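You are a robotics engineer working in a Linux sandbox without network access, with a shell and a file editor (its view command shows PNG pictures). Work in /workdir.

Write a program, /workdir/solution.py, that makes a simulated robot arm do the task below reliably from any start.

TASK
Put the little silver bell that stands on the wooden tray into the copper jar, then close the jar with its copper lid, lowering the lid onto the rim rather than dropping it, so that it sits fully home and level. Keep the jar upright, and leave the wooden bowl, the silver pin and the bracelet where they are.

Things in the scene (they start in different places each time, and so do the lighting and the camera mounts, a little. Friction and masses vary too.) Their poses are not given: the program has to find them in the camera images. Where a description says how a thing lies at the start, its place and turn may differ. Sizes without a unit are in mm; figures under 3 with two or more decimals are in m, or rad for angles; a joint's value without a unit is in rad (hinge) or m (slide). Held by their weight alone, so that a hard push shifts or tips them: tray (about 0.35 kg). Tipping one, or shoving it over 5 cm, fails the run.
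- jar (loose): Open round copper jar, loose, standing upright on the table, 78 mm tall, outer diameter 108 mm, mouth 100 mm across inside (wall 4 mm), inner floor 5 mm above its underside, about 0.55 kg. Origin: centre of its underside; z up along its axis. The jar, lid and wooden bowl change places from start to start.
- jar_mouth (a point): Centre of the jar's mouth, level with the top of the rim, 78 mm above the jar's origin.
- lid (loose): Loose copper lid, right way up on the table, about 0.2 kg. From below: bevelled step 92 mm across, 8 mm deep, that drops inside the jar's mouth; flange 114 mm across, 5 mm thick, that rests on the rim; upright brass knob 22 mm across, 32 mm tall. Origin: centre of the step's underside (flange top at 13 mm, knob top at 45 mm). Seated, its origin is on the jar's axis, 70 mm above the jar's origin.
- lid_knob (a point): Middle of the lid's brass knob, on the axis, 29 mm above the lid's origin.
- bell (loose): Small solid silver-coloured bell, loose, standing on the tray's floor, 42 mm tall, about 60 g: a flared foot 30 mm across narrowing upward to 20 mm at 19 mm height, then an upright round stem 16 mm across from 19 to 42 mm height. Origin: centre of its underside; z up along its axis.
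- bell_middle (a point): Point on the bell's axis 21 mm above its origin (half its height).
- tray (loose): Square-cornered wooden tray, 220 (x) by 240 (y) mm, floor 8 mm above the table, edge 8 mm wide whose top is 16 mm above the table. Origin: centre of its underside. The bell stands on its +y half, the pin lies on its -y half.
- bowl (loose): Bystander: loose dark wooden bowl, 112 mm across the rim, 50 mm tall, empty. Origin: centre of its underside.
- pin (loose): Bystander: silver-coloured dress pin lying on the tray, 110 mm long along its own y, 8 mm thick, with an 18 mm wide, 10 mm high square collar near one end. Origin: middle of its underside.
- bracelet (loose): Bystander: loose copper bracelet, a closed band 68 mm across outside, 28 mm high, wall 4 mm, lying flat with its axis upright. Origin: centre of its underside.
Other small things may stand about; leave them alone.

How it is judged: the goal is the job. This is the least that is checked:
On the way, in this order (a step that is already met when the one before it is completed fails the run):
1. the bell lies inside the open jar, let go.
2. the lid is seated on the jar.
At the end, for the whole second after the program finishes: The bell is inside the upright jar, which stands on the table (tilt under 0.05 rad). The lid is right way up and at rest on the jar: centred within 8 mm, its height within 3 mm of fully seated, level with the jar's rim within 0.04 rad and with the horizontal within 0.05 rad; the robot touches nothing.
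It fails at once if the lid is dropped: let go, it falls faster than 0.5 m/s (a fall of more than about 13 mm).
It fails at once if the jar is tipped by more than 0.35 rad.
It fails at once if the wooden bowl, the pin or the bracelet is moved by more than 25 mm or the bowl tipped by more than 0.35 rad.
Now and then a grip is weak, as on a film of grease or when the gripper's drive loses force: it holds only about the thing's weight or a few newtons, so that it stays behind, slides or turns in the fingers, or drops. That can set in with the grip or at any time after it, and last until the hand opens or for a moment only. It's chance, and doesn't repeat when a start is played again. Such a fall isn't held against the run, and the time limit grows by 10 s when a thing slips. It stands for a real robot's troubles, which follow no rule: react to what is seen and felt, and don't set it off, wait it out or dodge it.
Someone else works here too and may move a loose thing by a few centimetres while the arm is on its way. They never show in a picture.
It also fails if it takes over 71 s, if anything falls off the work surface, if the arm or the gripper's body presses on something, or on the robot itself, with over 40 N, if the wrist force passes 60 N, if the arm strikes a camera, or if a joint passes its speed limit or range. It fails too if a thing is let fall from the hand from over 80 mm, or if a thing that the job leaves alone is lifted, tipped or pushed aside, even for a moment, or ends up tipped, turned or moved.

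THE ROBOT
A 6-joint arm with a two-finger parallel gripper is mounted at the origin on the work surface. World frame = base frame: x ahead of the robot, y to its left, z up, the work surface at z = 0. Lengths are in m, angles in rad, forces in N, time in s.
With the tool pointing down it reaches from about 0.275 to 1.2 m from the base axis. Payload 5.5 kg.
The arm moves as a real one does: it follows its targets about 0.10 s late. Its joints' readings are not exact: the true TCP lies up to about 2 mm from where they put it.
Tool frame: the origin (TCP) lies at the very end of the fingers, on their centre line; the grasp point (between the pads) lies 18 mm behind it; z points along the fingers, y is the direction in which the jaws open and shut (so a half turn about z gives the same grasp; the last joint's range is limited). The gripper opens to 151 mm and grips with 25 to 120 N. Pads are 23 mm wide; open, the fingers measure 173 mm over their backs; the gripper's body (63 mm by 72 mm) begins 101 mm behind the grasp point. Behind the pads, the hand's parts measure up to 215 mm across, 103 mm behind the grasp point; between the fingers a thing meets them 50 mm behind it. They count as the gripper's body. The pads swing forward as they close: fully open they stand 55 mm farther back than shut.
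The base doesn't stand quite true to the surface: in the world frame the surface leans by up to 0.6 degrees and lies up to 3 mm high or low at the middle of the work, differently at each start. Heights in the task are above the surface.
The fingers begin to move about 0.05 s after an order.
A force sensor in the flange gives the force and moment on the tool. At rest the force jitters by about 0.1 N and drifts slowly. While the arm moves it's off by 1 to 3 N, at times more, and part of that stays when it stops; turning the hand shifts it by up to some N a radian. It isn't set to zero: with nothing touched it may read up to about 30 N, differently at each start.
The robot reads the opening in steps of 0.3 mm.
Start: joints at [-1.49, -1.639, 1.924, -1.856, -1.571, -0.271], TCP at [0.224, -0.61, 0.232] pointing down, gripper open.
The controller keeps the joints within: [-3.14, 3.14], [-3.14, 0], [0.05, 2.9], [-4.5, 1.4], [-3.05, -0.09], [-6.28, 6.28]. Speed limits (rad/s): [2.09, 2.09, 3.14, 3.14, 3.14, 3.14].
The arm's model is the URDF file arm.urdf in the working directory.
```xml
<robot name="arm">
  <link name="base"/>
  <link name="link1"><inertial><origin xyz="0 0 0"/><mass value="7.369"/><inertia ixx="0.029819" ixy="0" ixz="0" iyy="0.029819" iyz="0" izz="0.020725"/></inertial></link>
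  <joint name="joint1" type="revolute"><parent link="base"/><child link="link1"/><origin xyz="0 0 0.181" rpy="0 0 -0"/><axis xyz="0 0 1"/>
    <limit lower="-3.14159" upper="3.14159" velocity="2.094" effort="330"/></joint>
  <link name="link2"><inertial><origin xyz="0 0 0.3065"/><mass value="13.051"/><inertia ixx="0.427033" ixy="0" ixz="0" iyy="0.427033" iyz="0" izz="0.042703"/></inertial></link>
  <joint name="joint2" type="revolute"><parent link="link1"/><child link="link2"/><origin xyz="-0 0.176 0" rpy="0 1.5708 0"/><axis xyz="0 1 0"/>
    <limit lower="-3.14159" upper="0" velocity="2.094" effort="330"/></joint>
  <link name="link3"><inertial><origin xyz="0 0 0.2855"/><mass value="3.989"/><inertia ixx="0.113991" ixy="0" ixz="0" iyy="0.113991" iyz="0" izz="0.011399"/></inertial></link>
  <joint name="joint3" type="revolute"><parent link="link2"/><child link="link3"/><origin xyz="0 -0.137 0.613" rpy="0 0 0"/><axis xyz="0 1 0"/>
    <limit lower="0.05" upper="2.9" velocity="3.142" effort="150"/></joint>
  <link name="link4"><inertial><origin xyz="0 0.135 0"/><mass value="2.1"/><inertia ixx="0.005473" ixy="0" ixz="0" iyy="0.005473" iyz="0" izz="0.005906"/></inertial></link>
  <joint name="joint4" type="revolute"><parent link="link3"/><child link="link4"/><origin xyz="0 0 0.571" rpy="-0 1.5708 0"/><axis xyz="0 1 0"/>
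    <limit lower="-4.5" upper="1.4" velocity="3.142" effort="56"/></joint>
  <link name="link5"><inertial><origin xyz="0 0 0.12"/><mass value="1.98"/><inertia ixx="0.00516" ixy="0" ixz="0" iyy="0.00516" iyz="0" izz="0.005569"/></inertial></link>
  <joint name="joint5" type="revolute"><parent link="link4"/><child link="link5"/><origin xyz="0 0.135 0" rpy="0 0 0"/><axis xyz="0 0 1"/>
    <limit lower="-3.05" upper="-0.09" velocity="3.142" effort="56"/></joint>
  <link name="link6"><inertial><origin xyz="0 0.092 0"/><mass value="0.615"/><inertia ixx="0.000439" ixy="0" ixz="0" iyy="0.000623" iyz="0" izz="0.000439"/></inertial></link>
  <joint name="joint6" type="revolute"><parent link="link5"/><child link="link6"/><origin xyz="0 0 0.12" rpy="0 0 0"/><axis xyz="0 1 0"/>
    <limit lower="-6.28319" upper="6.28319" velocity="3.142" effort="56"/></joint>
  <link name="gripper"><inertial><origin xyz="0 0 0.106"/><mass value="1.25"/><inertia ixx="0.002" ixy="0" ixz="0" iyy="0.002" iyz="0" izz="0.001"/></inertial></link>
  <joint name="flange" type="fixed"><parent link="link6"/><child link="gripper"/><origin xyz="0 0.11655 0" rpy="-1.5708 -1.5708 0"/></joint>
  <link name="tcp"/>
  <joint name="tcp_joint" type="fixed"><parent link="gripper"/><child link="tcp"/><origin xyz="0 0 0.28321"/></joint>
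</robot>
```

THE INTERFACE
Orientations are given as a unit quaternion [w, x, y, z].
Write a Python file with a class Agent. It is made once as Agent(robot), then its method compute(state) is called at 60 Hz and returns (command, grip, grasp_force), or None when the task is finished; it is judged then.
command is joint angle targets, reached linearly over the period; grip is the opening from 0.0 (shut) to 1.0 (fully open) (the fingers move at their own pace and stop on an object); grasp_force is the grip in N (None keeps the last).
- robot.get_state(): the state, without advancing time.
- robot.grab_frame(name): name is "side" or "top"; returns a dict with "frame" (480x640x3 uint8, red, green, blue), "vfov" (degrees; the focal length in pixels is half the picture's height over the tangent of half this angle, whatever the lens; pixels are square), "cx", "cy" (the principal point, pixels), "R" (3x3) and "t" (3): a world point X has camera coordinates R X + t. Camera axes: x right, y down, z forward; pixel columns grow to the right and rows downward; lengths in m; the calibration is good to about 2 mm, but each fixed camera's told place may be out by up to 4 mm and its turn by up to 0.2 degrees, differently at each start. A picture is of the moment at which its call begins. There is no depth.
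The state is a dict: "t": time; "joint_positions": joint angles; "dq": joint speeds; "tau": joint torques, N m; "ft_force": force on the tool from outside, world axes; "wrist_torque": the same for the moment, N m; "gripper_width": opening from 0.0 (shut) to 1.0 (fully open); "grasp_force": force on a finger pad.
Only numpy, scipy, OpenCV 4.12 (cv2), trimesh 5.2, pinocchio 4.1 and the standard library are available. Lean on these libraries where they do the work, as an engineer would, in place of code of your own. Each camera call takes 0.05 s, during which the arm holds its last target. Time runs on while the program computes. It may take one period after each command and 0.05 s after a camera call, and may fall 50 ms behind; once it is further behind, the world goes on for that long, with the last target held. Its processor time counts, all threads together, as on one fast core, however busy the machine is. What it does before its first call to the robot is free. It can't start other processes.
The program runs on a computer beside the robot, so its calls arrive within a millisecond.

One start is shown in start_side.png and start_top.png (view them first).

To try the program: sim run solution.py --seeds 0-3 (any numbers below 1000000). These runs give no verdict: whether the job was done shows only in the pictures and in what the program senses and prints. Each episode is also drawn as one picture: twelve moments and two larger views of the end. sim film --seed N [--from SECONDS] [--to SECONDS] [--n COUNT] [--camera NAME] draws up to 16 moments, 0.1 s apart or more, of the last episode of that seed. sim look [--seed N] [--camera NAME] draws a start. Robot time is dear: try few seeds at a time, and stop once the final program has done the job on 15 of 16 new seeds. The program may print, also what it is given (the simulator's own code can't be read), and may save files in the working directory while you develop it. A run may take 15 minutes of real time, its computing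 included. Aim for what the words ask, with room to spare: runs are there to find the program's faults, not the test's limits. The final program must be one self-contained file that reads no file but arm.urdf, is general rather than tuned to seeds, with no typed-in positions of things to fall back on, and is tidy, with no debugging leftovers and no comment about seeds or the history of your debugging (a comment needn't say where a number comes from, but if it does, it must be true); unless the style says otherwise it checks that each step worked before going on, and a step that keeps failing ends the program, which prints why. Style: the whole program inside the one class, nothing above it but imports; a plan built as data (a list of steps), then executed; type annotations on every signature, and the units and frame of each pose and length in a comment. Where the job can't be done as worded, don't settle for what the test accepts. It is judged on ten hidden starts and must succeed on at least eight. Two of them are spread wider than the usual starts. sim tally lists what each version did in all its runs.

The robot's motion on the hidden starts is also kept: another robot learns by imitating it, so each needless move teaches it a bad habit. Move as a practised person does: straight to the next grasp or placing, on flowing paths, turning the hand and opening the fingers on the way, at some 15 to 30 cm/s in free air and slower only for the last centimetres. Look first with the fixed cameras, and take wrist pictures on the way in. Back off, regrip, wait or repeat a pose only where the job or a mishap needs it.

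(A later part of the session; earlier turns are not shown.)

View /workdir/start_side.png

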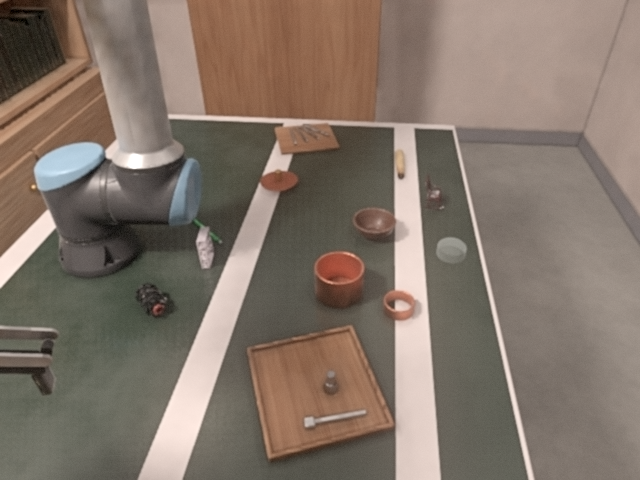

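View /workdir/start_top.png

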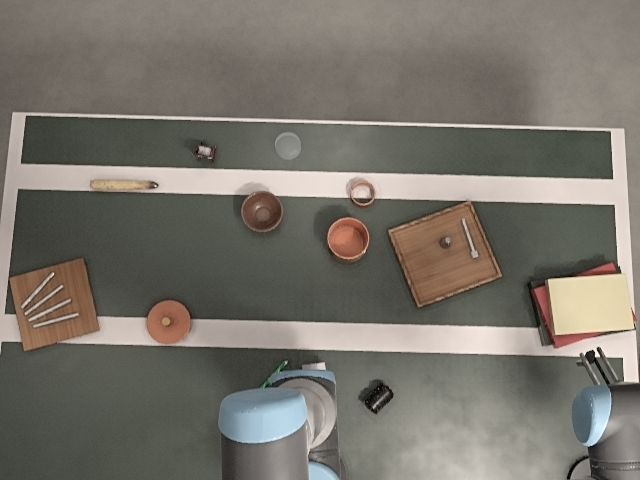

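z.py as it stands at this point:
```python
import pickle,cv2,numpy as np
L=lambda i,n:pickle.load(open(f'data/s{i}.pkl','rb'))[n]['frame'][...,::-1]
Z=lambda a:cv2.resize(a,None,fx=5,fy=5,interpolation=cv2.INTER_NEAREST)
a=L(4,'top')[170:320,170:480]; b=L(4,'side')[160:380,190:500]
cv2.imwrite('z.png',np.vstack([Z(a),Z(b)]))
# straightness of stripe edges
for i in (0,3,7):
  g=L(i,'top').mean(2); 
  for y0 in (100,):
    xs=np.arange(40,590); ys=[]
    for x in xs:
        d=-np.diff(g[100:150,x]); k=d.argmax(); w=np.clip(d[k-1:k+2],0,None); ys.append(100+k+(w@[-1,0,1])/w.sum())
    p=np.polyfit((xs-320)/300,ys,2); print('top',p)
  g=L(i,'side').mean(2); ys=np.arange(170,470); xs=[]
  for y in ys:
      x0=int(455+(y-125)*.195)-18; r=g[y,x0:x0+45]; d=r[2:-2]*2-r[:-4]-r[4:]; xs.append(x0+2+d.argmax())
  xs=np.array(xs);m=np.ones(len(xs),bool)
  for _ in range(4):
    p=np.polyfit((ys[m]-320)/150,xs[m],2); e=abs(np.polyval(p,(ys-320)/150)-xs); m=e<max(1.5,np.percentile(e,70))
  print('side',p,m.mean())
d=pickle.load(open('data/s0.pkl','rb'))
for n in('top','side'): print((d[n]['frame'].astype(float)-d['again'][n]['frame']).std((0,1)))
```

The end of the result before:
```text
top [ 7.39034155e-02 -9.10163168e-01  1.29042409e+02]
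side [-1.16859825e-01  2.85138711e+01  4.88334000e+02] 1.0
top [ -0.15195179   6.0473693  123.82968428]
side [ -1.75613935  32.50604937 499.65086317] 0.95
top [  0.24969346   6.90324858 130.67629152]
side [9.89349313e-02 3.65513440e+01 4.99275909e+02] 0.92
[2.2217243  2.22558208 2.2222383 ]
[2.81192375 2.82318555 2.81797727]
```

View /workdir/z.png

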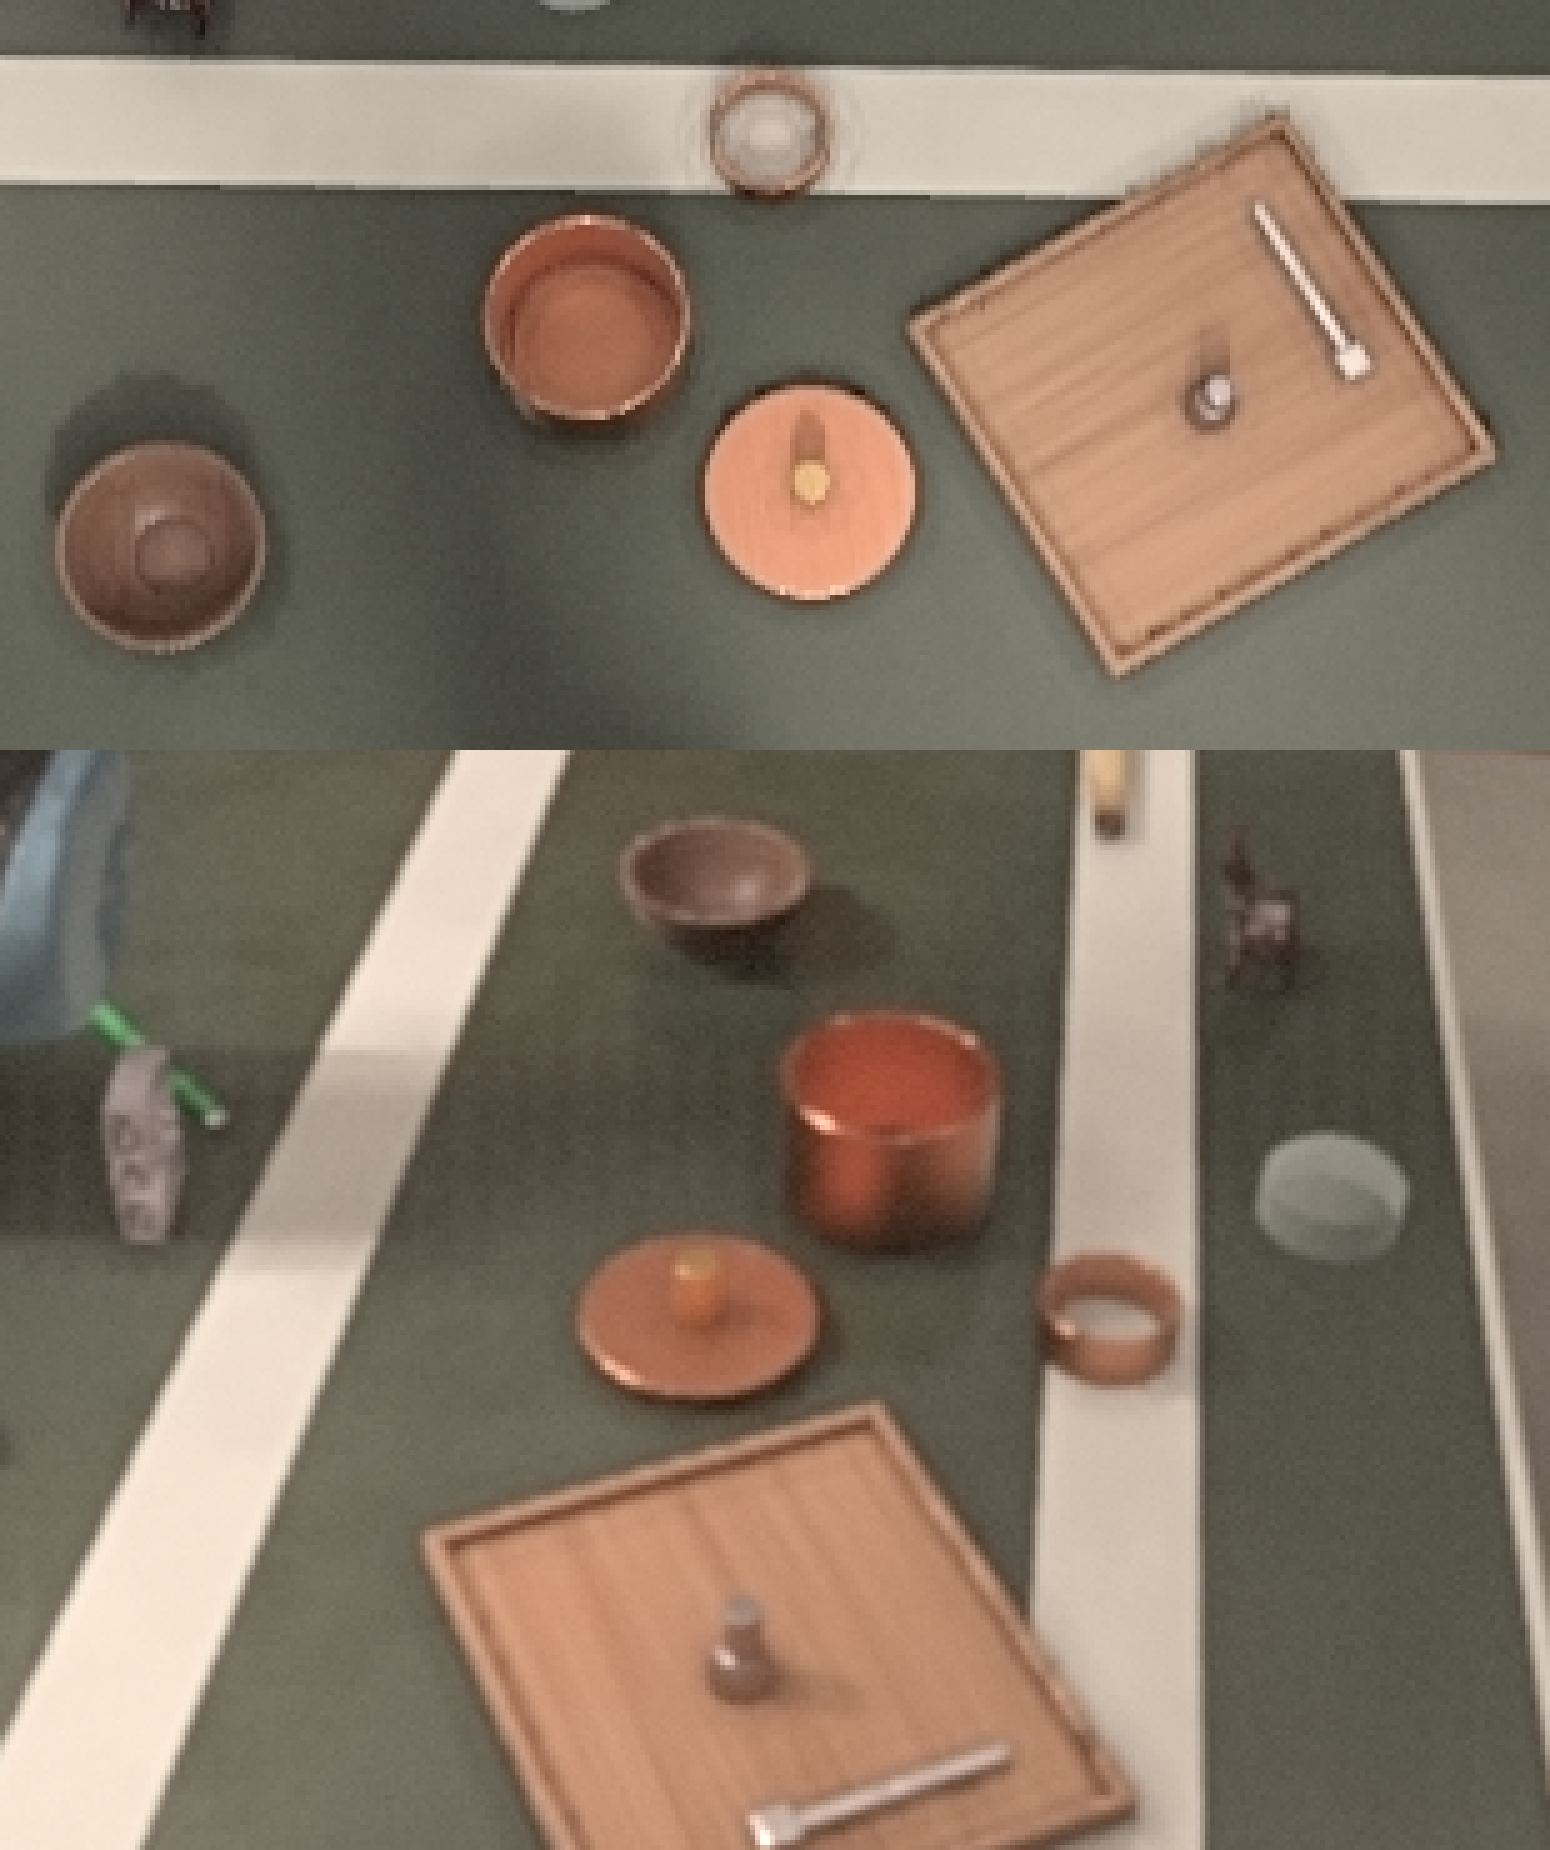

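```bash
cd /workdir; cat > z.py <<'E'
import pickle,cv2,numpy as np
L=lambda i,n:pickle.load(open(f'data/s{i}.pkl','rb'))[n]['frame']
rows=[]
for i in (2,9,10):
  for n,sl in(('top',np.s_[140:370,120:500]),('side',np.s_[140:420,150:530])):
    f=L(i,n)[sl]; g=f.astype(np.float32); s=g.sum(2)+30
    a=(g[...,0]-g[...,1])/s; b=(g[...,1]-g[...,2])/s
    v=lambda x:cv2.applyColorMap(np.clip(x,0,255).astype(np.uint8),cv2.COLORMAP_TURBO)
    rows.append(np.hstack([f[...,::-1],v((a+.05)*1000),v((b+.05)*1000)]))
cv2.imwrite('z.png',cv2.resize(np.vstack(rows),None,fx=1.3,fy=1.3))
E
python3 z.py
```

View /workdir/z.png

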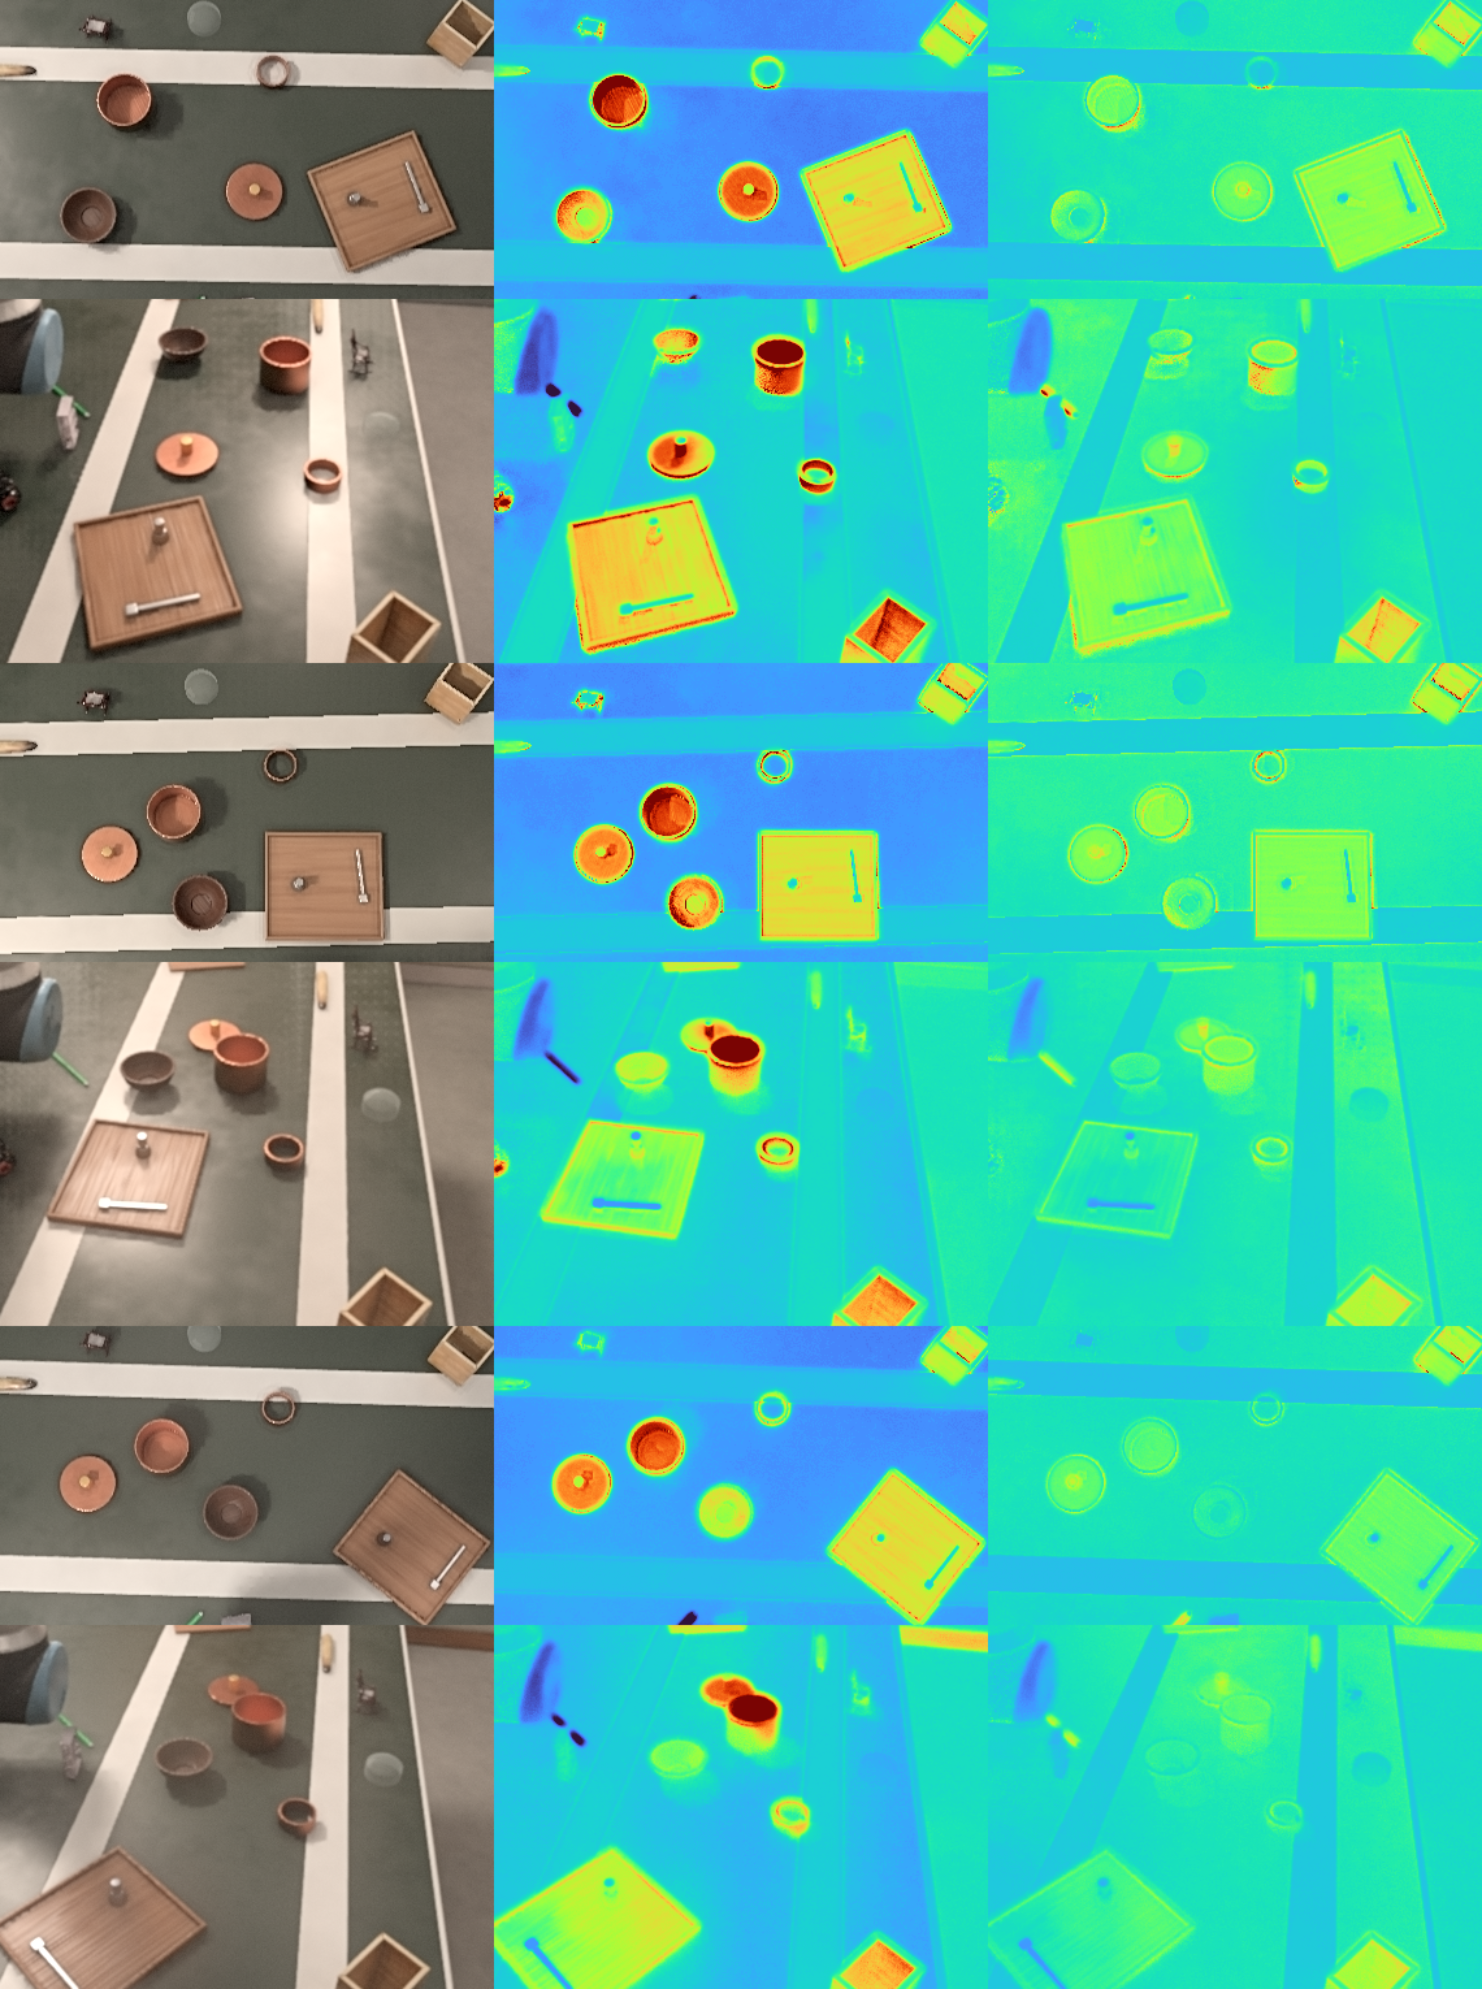

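```bash
cd /workdir; cat > vis.py <<'E'
import pickle,cv2,numpy as np,time,sys,itertools
# parts: (rings (radius,height) , sign of redness step inward, weight)
SH={'jar':[([(.054,0),(.054,.078)],1,.5),([(.051,.078)],1,.5)],
    'lid':[([(.057,.008),(.057,.013)],1,.8),([(.011,.045)],-1,.2)],
    'bowl':[([(.025,0),(.056,.05)],1,.6),([(.054,.05)],1,.4)],
    'bell':[([(.015,0),(.015,.003),(.010,.019)],-1,.4),([(.008,.019),(.008,.042)],-1,.3),([(.008,.042)],-1,.3)]}
def view(c):
    f=240/np.tan(np.radians(c['vfov'])/2); K=np.array([[f,0,c['cx']],[0,f,c['cy']],[0,0,1]])
    g=c['frame'].astype(np.float32); s=g[...,0]+g[...,1]+g[...,2]
    ch=cv2.GaussianBlur(cv2.merge([g[...,0]-g[...,1]-.02*s,s/3]),(0,0),.7)
    G=cv2.merge([cv2.Sobel(ch,-1,1,0,scale=1/8),cv2.Sobel(ch,-1,0,1,scale=1/8)])
    return dict(P=K@np.c_[c['R'],c['t']],G=G,red=(g[...,0]-g[...,1])/(s+30),rgb=c['frame'])
def proj(v,X):
    u=X@v['P'][:,:3].T+v['P'][:,3]; return u[...,:2]/u[...,2:]
def back(v,uv,z):
    P=v['P'];H=np.c_[P[:,:2],P[:,2]*z+P[:,3]]
    w=np.linalg.solve(H,np.r_[uv,1]); return np.r_[w[:2]/w[2],z]
A=np.linspace(0,2*np.pi,48,endpoint=False); C=np.c_[np.cos(A),np.sin(A),0*A]
def outline(v,k,p):
    out=[]
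    for rings,sg,w in SH[k]:
        u=proj(v,np.vstack([p+r*C+[0,0,z] for r,z in rings]))
        h=cv2.convexHull(u.astype(np.float32))[:,0]; h=np.vstack([h,h[:1]])
        s=np.r_[0,np.cumsum(np.linalg.norm(np.diff(h,axis=0),axis=1))]; n=int(80*w)
        t=np.linspace(0,s[-1],n,endpoint=False); q=np.c_[np.interp(t,s,h[:,0]),np.interp(t,s,h[:,1])]
        d=np.roll(q,-1,0)-np.roll(q,1,0); d/=np.linalg.norm(d,axis=1)[:,None]
        out.append(np.c_[q,-sg*d[:,1],sg*d[:,0]])
    return np.vstack(out).astype(np.float32)
def score(v,k,p,D):
    o=outline(v,k,p); c=p+[0,0,.02]
    m=(o[None,:,:2]+(proj(v,c+D)-proj(v,c))[:,None]).astype(np.float32)
    g=cv2.remap(v['G'],m,None,cv2.INTER_CUBIC if len(D)<200 else cv2.INTER_LINEAR)
    a=g[...,0]*o[:,2]+g[...,2]*o[:,3]; b=abs(g[...,1]*o[:,2]+g[...,3]*o[:,3])
    return (.6*a/(abs(a)+5)+.4*b/(b+12)).mean(1)
def fit(vs,k,p,R=.03):
    for r,st in((R,.003),(.004,.001),(.001,.00025)):
        a=np.arange(-r,r+st/2,st); D=np.stack(np.meshgrid(a,a,[0.]),-1).reshape(-1,3)
        s=np.mean([score(v,k,p,D) for v in vs],0); p=p+D[s.argmax()]
    return p,s.max()
def survey(T,S):
    m=(cv2.GaussianBlur(T['red'],(0,0),1)>.045).astype(np.uint8)
    cs,_=cv2.findContours(m,cv2.RETR_EXTERNAL,cv2.CHAIN_APPROX_SIMPLE); cv2.drawContours(m,cs,-1,1,-1)
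    d=cv2.distanceTransform(m,cv2.DIST_L2,5); d0=d.copy(); c=[]
    while True:
        _,r,_,uv=cv2.minMaxLoc(d)
        if r<15:break
        p=back(T,uv,.03); rm=np.linalg.norm(back(T,np.add(uv,[r,0]),.03)-p); c.append((uv,rm,r)); cv2.circle(d,uv,int(r*1.45),0,-1)
    rows=[]
    for uv,rm,r in c:
        if .043<rm<.07: rows.append([fit([T,S],k,back(T,uv,.04)*[1,1,0],.021) for k in('jar','lid','bowl')])
    from scipy.optimize import linear_sum_assignment as lsa
    M=np.array([[x[1] for x in r] for r in rows]); i,j=lsa(-M)
    res={('jar','lid','bowl')[b]:rows[a][b] for a,b in zip(i,j)}
    tr=[x for x in c if .095<x[1]<.13]
    bs=[fit([T,S],'bell',back(T,x[0],.008),.11) for x in tr]
    res['bell']=max(bs,key=lambda x:x[1])
    return res,M,[(round(x[1],3),round(b[1],2)) for x,b in zip(tr,bs)]
if __name__=='__main__':
  np.set_printoptions(precision=2,suppress=True,linewidth=200); tiles=[]
  for i in range(24):
    d=pickle.load(open(f'data/s{i}.pkl','rb')); t=time.time(); T,S=view(d['top']),view(d['side'])
    res,M,tr=survey(T,S); print(i,round(time.time()-t,2),' '.join(map(str,M)),[tuple(map(float,x)) for x in tr]); row=[]; s=''
    for k in SH:
        p=res[k][0]; a,b=fit([T],k,p,.009),fit([S],k,p,.009); s+=f' | {k} {p[:2]} d={np.round((a[0]-b[0])[:2]*1e3,1)} {a[1]:.2f} {b[1]:.2f}'
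        for v,q in((T,a[0]),(S,b[0])):
            o=outline(v,k,q); c=o[:,:2].mean(0); z=2.0 if k!='bell' else 4.5
            Mx=np.array([[z,0,60-z*c[0]],[0,z,60-z*c[1]]]); im=cv2.warpAffine(v['rgb'],Mx,(120,120),flags=cv2.INTER_CUBIC)
            for x in o: cv2.circle(im,tuple(np.round((x[:2]-c)*z+60).astype(int).tolist()),0,(0,255,0))
            row.append(im[...,::-1])
    print('  ',s); tiles.append(np.hstack(row))
  cv2.imwrite('z.png',np.hstack([np.vstack(tiles[:12]),np.vstack(tiles[12:])]))
E
python3 vis.py
```

View /workdir/z.png

```text
0 0.39 [0.34 0.59 0.45] [0.54 0.32 0.44] [0.27 0.24 0.44] [0.25 0.22 0.24] [(0.112, 0.47999998927116394), (0.1, 0.30000001192092896)]
    | jar [0.63 0.18] d=[  5.  -10.5] 0.57 0.53 | lid [0.51 0.31] d=[ 8.  -7.5] 0.70 0.60 | bowl [0.44 0.06] d=[ 5.8 -0.8] 0.45 0.44 | bell [ 0.44 -0.13] d=[4.8 1.5] 0.55 0.46
1 0.08 [0.51 0.31 0.46] [0.32 0.48 0.37] [0.26 0.25 0.37] [0.28 0.23 0.24] [(0.112, 0.3799999952316284), (0.099, 0.27000001072883606)]
    | jar [0.57 0.32] d=[-3.5  8.7] 0.57 0.51 | lid [0.69 0.06] d=[-2.8 13.5] 0.64 0.53 | bowl [0.5  0.08] d=[-6.2 19.5] 0.45 0.37 | bell [ 0.47 -0.32] d=[-4.5 13. ] 0.52 0.43
2 0.09 [0.35 0.66 0.39] [0.56 0.37 0.45] [0.27 0.25 0.45] [0.24 0.19 0.23] [(0.114, 0.4300000071525574), (0.099, 0.3199999928474426)]
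    | jar [0.68 0.23] d=[  5.2 -12. ] 0.58 0.60 | lid [ 0.51 -0.03] d=[1.8 0. ] 0.65 0.68 | bowl [0.45 0.3 ] d=[-0.7  3.2] 0.48 0.43 | bell [ 0.5  -0.23] d=[-0.8  4. ] 0.48 0.41
3 0.08 [0.34 0.62 0.39] [0.54 0.31 0.45] [0.29 0.25 0.4 ] [(0.112, 0.3799999952316284), (0.1, 0.2800000011920929)]
    | jar [0.53 0.34] d=[-0.5  1.7] 0.59 0.50 | lid [0.67 0.06] d=[-1.2  1.8] 0.67 0.59 | bowl [0.41 0.03] d=[-7.7 10. ] 0.46 0.45 | bell [ 0.56 -0.32] d=[-3.2  3.5] 0.44 0.36
4 0.07 [0.35 0.59 0.39] [0.49 0.33 0.47] [0.28 0.26 0.43] [(0.112, 0.4099999964237213), (0.1, 0.2800000011920929)]
    | jar [0.64 0.07] d=[ 2.  -8.3] 0.55 0.49 | lid [ 0.56 -0.05] d=[ 0.2 -3.7] 0.68 0.54 | bowl [0.52 0.28] d=[ 3.2 -7.2] 0.51 0.38 | bell [ 0.61 -0.27] d=[-2.7 -1.7] 0.50 0.33
5 0.07 [0.33 0.62 0.44] [0.59 0.36 0.43] [0.24 0.22 0.41] [(0.109, 0.3799999952316284), (0.097, 0.28999999165534973)]
    | jar [ 0.42 -0.  ] d=[ 1.  -0.7] 0.59 0.59 | lid [0.5  0.34] d=[ 2.5 -7.3] 0.69 0.60 | bowl [0.61 0.13] d=[0. 1.] 0.41 0.41 | bell [ 0.66 -0.29] d=[-1.7  4.8] 0.44 0.38
6 0.08 [0.28 0.54 0.42] [0.52 0.31 0.42] [0.24 0.25 0.42] [0.24 0.18 0.21] [(0.115, 0.4099999964237213), (0.102, 0.27000001072883606)]
    | jar [0.56 0.09] d=[-2.7 -7. ] 0.55 0.50 | lid [0.44 0.39] d=[ -3.  -11.5] 0.63 0.54 | bowl [0.69 0.18] d=[-5.   1.3] 0.44 0.42 | bell [ 0.44 -0.17] d=[-3.2 -4.3] 0.52 0.37
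7 0.07 [0.26 0.5  0.4 ] [0.53 0.3  0.42] [0.26 0.22 0.42] [0.24 0.19 0.21] [(0.113, 0.41999998688697815), (0.101, 0.25999999046325684)]
    | jar [0.68 0.06] d=[  3.2 -10.3] 0.59 0.48 | lid [0.5 0.4] d=[  4.3 -12.5] 0.65 0.43 | bowl [0.48 0.07] d=[-0.2  0.3] 0.44 0.40 | bell [ 0.33 -0.32] d=[2. 4.] 0.48 0.40
8 0.07 [0.36 0.58 0.37] [0.48 0.23 0.36] [0.27 0.3  0.44] [(0.113, 0.4000000059604645), (0.1, 0.27000001072883606)]
    | jar [0.35 0.43] d=[-4.2 11. ] 0.51 0.45 | lid [0.46 0.11] d=[0.7 2.8] 0.65 0.52 | bowl [0.66 0.14] d=[2.2 5.8] 0.50 0.40 | bell [ 0.5 -0.2] d=[-2.8  4.3] 0.50 0.33
9 0.08 [0.34 0.48 0.41] [0.48 0.3  0.42] [0.29 0.27 0.43] [0.23 0.2  0.23] [(0.113, 0.4399999976158142), (0.099, 0.28999999165534973)]
    | jar [0.59 0.14] d=[9.5 6.3] 0.58 0.45 | lid [0.52 0.27] d=[11.5  0. ] 0.67 0.44 | bowl [0.41 0.09] d=[10.7  2. ] 0.51 0.44 | bell [ 0.44 -0.11] d=[6.3 1.8] 0.54 0.44
10 0.07 [0.29 0.44 0.4 ] [0.47 0.28 0.43] [0.26 0.21 0.34] [0.25 0.2  0.23] [(0.111, 0.38999998569488525), (0.101, 0.27000001072883606)]
    | jar [0.62 0.16] d=[ 4.7 -5.8] 0.56 0.42 | lid [0.54 0.31] d=[  5.5 -15. ] 0.65 0.38 | bowl [0.49 0.01] d=[ 1.  -5.5] 0.41 0.30 | bell [ 0.44 -0.3 ] d=[ 2.8 -6.3] 0.48 0.36
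11 0.07 [0.47 0.28 0.43] [0.34 0.59 0.39] [0.21 0.24 0.36] [0.27 0.2  0.23] [(0.114, 0.41999998688697815), (0.1, 0.2800000011920929)]
    | jar [0.6  0.26] d=[-8.8 -5.5] 0.53 0.44 | lid [0.54 0.07] d=[-5.5 -1.8] 0.67 0.56 | bowl [0.66 0.11] d=[-13.2   0.5] 0.45 0.30 | bell [ 0.37 -0.25] d=[-8.5  4.3] 0.54 0.40
12 0.06 [0.35 0.54 0.39] [0.52 0.3  0.42] [0.23 0.22 0.36] [(0.115, 0.46000000834465027), (0.1, 0.25)]
    | jar [0.68 0.14] d=[ 8.5 -4.5] 0.58 0.57 | lid [0.46 0.26] d=[ 8.7 -0.8] 0.67 0.50 | bowl [0.49 0.08] d=[7.  1.5] 0.41 0.36 | bell [ 0.42 -0.21] d=[4.8 2.3] 0.55 0.42
13 0.05 [0.27 0.54 0.36] [0.51 0.31 0.44] [0.26 0.24 0.41] [(0.111, 0.41999998688697815)]
    | jar [0.64 0.22] d=[ 4.8 -9.8] 0.56 0.49 | lid [0.56 0.35] d=[ 6.  -4.3] 0.61 0.50 | bowl [0.52 0.03] d=[5.5 4. ] 0.44 0.41 | bell [ 0.55 -0.28] d=[5.2 0.7] 0.50 0.41
14 0.07 [0.34 0.58 0.37] [0.49 0.3  0.41] [0.26 0.23 0.38] [(0.114, 0.4000000059604645), (0.099, 0.25)]
    | jar [0.53 0.25] d=[-2.5  7.2] 0.52 0.49 | lid [0.63 0.04] d=[-1.  6.] 0.67 0.54 | bowl [0.45 0.04] d=[-7.   8.5] 0.41 0.42 | bell [ 0.6  -0.35] d=[1.  5.2] 0.48 0.37
15 0.07 [0.35 0.57 0.38] [0.53 0.3  0.39] [0.22 0.21 0.38] [(0.11, 0.38999998569488525), (0.101, 0.23999999463558197)]
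    | jar [0.44 0.24] d=[-2.7  2.5] 0.53 0.55 | lid [ 0.58 -0.06] d=[-1.8  5.3] 0.67 0.52 | bowl [0.63 0.16] d=[-4.5  4.8] 0.38 0.41 | bell [ 0.46 -0.34] d=[-3.5  9.5] 0.53 0.39
16 0.07 [0.3  0.55 0.36] [0.49 0.31 0.39] [0.26 0.25 0.46] [(0.113, 0.44999998807907104), (0.101, 0.25)]
    | jar [0.54 0.16] d=[ 1.8 -6.8] 0.56 0.47 | lid [0.42 0.23] d=[ 0.7 -2.3] 0.64 0.46 | bowl [0.46 0.03] d=[-0.8 -2.5] 0.46 0.46 | bell [ 0.62 -0.18] d=[-1.5 -3. ] 0.54 0.39
17 0.08 [0.52 0.33 0.43] [0.31 0.41 0.37] [0.25 0.25 0.4 ] [0.27 0.21 0.22] [(0.112, 0.3799999952316284), (0.099, 0.30000001192092896)]
    | jar [0.48 0.33] d=[-3.2  5.2] 0.54 0.51 | lid [ 0.44 -0.07] d=[-4.7  7.3] 0.60 0.31 | bowl [0.63 0.14] d=[-3.3 10.8] 0.47 0.42 | bell [ 0.55 -0.31] d=[-3.5  8. ] 0.43 0.43
18 0.09 [0.33 0.52 0.38] [0.56 0.34 0.42] [0.25 0.24 0.4 ] [0.25 0.2  0.22] [(0.113, 0.4699999988079071), (0.101, 0.28999999165534973)]
    | jar [0.4  0.36] d=[  1.5 -11.2] 0.61 0.55 | lid [0.51 0.08] d=[ 2.5 -8.5] 0.64 0.48 | bowl [0.65 0.11] d=[ 0.  -3.5] 0.44 0.37 | bell [ 0.57 -0.18] d=[-0.7 -1. ] 0.55 0.39
19 0.07 [0.5  0.29 0.37] [0.32 0.58 0.36] [0.24 0.22 0.39] [(0.113, 0.4099999964237213), (0.101, 0.25)]
    | jar [0.47 0.36] d=[ 3. -2.] 0.49 0.52 | lid [0.61 0.07] d=[1.3 1.8] 0.64 0.52 | bowl [0.47 0.02] d=[1.8 4.7] 0.38 0.42 | bell [ 0.52 -0.17] d=[-1. 10.] 0.54 0.39
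20 0.07 [0.36 0.62 0.38] [0.5  0.28 0.43] [0.24 0.25 0.4 ] [(0.114, 0.3700000047683716), (0.098, 0.25)]
    | jar [0.42 0.39] d=[-5.7 16. ] 0.54 0.53 | lid [ 0.52 -0.05] d=[-1.8  0.5] 0.67 0.57 | bowl [0.6  0.15] d=[-0.5  2.3] 0.43 0.39 | bell [ 0.47 -0.29] d=[-1.8 -1. ] 0.40 0.36
21 0.1 [0.36 0.57 0.38] [0.55 0.31 0.41] [0.2  0.21 0.34] [0.03 0.04 0.06] [0.23 0.19 0.22] [(0.112, 0.3700000047683716), (0.101, 0.23999999463558197)]
    | jar [0.42 0.13] d=[5.3 3.5] 0.57 0.58 | lid [0.55 0.28] d=[5.3 9.3] 0.67 0.55 | bowl [0.66 0.16] d=[ 2.2 16.5] 0.36 0.41 | bell [ 0.44 -0.26] d=[5.7 9.5] 0.48 0.40
22 0.07 [0.32 0.58 0.41] [0.5  0.29 0.39] [0.24 0.21 0.37] [0.24 0.18 0.22] [(0.112, 0.4399999976158142), (0.1, 0.2800000011920929)]
    | jar [0.58 0.03] d=[ 2.5 -5.3] 0.56 0.46 | lid [0.56 0.37] d=[ 1.2 -2.5] 0.72 0.46 | bowl [0.61 0.18] d=[-3.2  5.3] 0.46 0.28 | bell [ 0.51 -0.21] d=[0.  2.5] 0.52 0.38
23 0.06 [0.54 0.35 0.45] [0.38 0.59 0.43] [0.21 0.23 0.37] [(0.114, 0.4099999964237213), (0.1, 0.25)]
    | jar [0.56 0.27] d=[ 8.7 -4.2] 0.59 0.55 | lid [0.56 0.08] d=[ 7.  -3.8] 0.69 0.59 | bowl [0.45 0.37] d=[9.5 2. ] 0.44 0.34 | bell [ 0.4  -0.34] d=[ 4.  -0.7] 0.50 0.36
```

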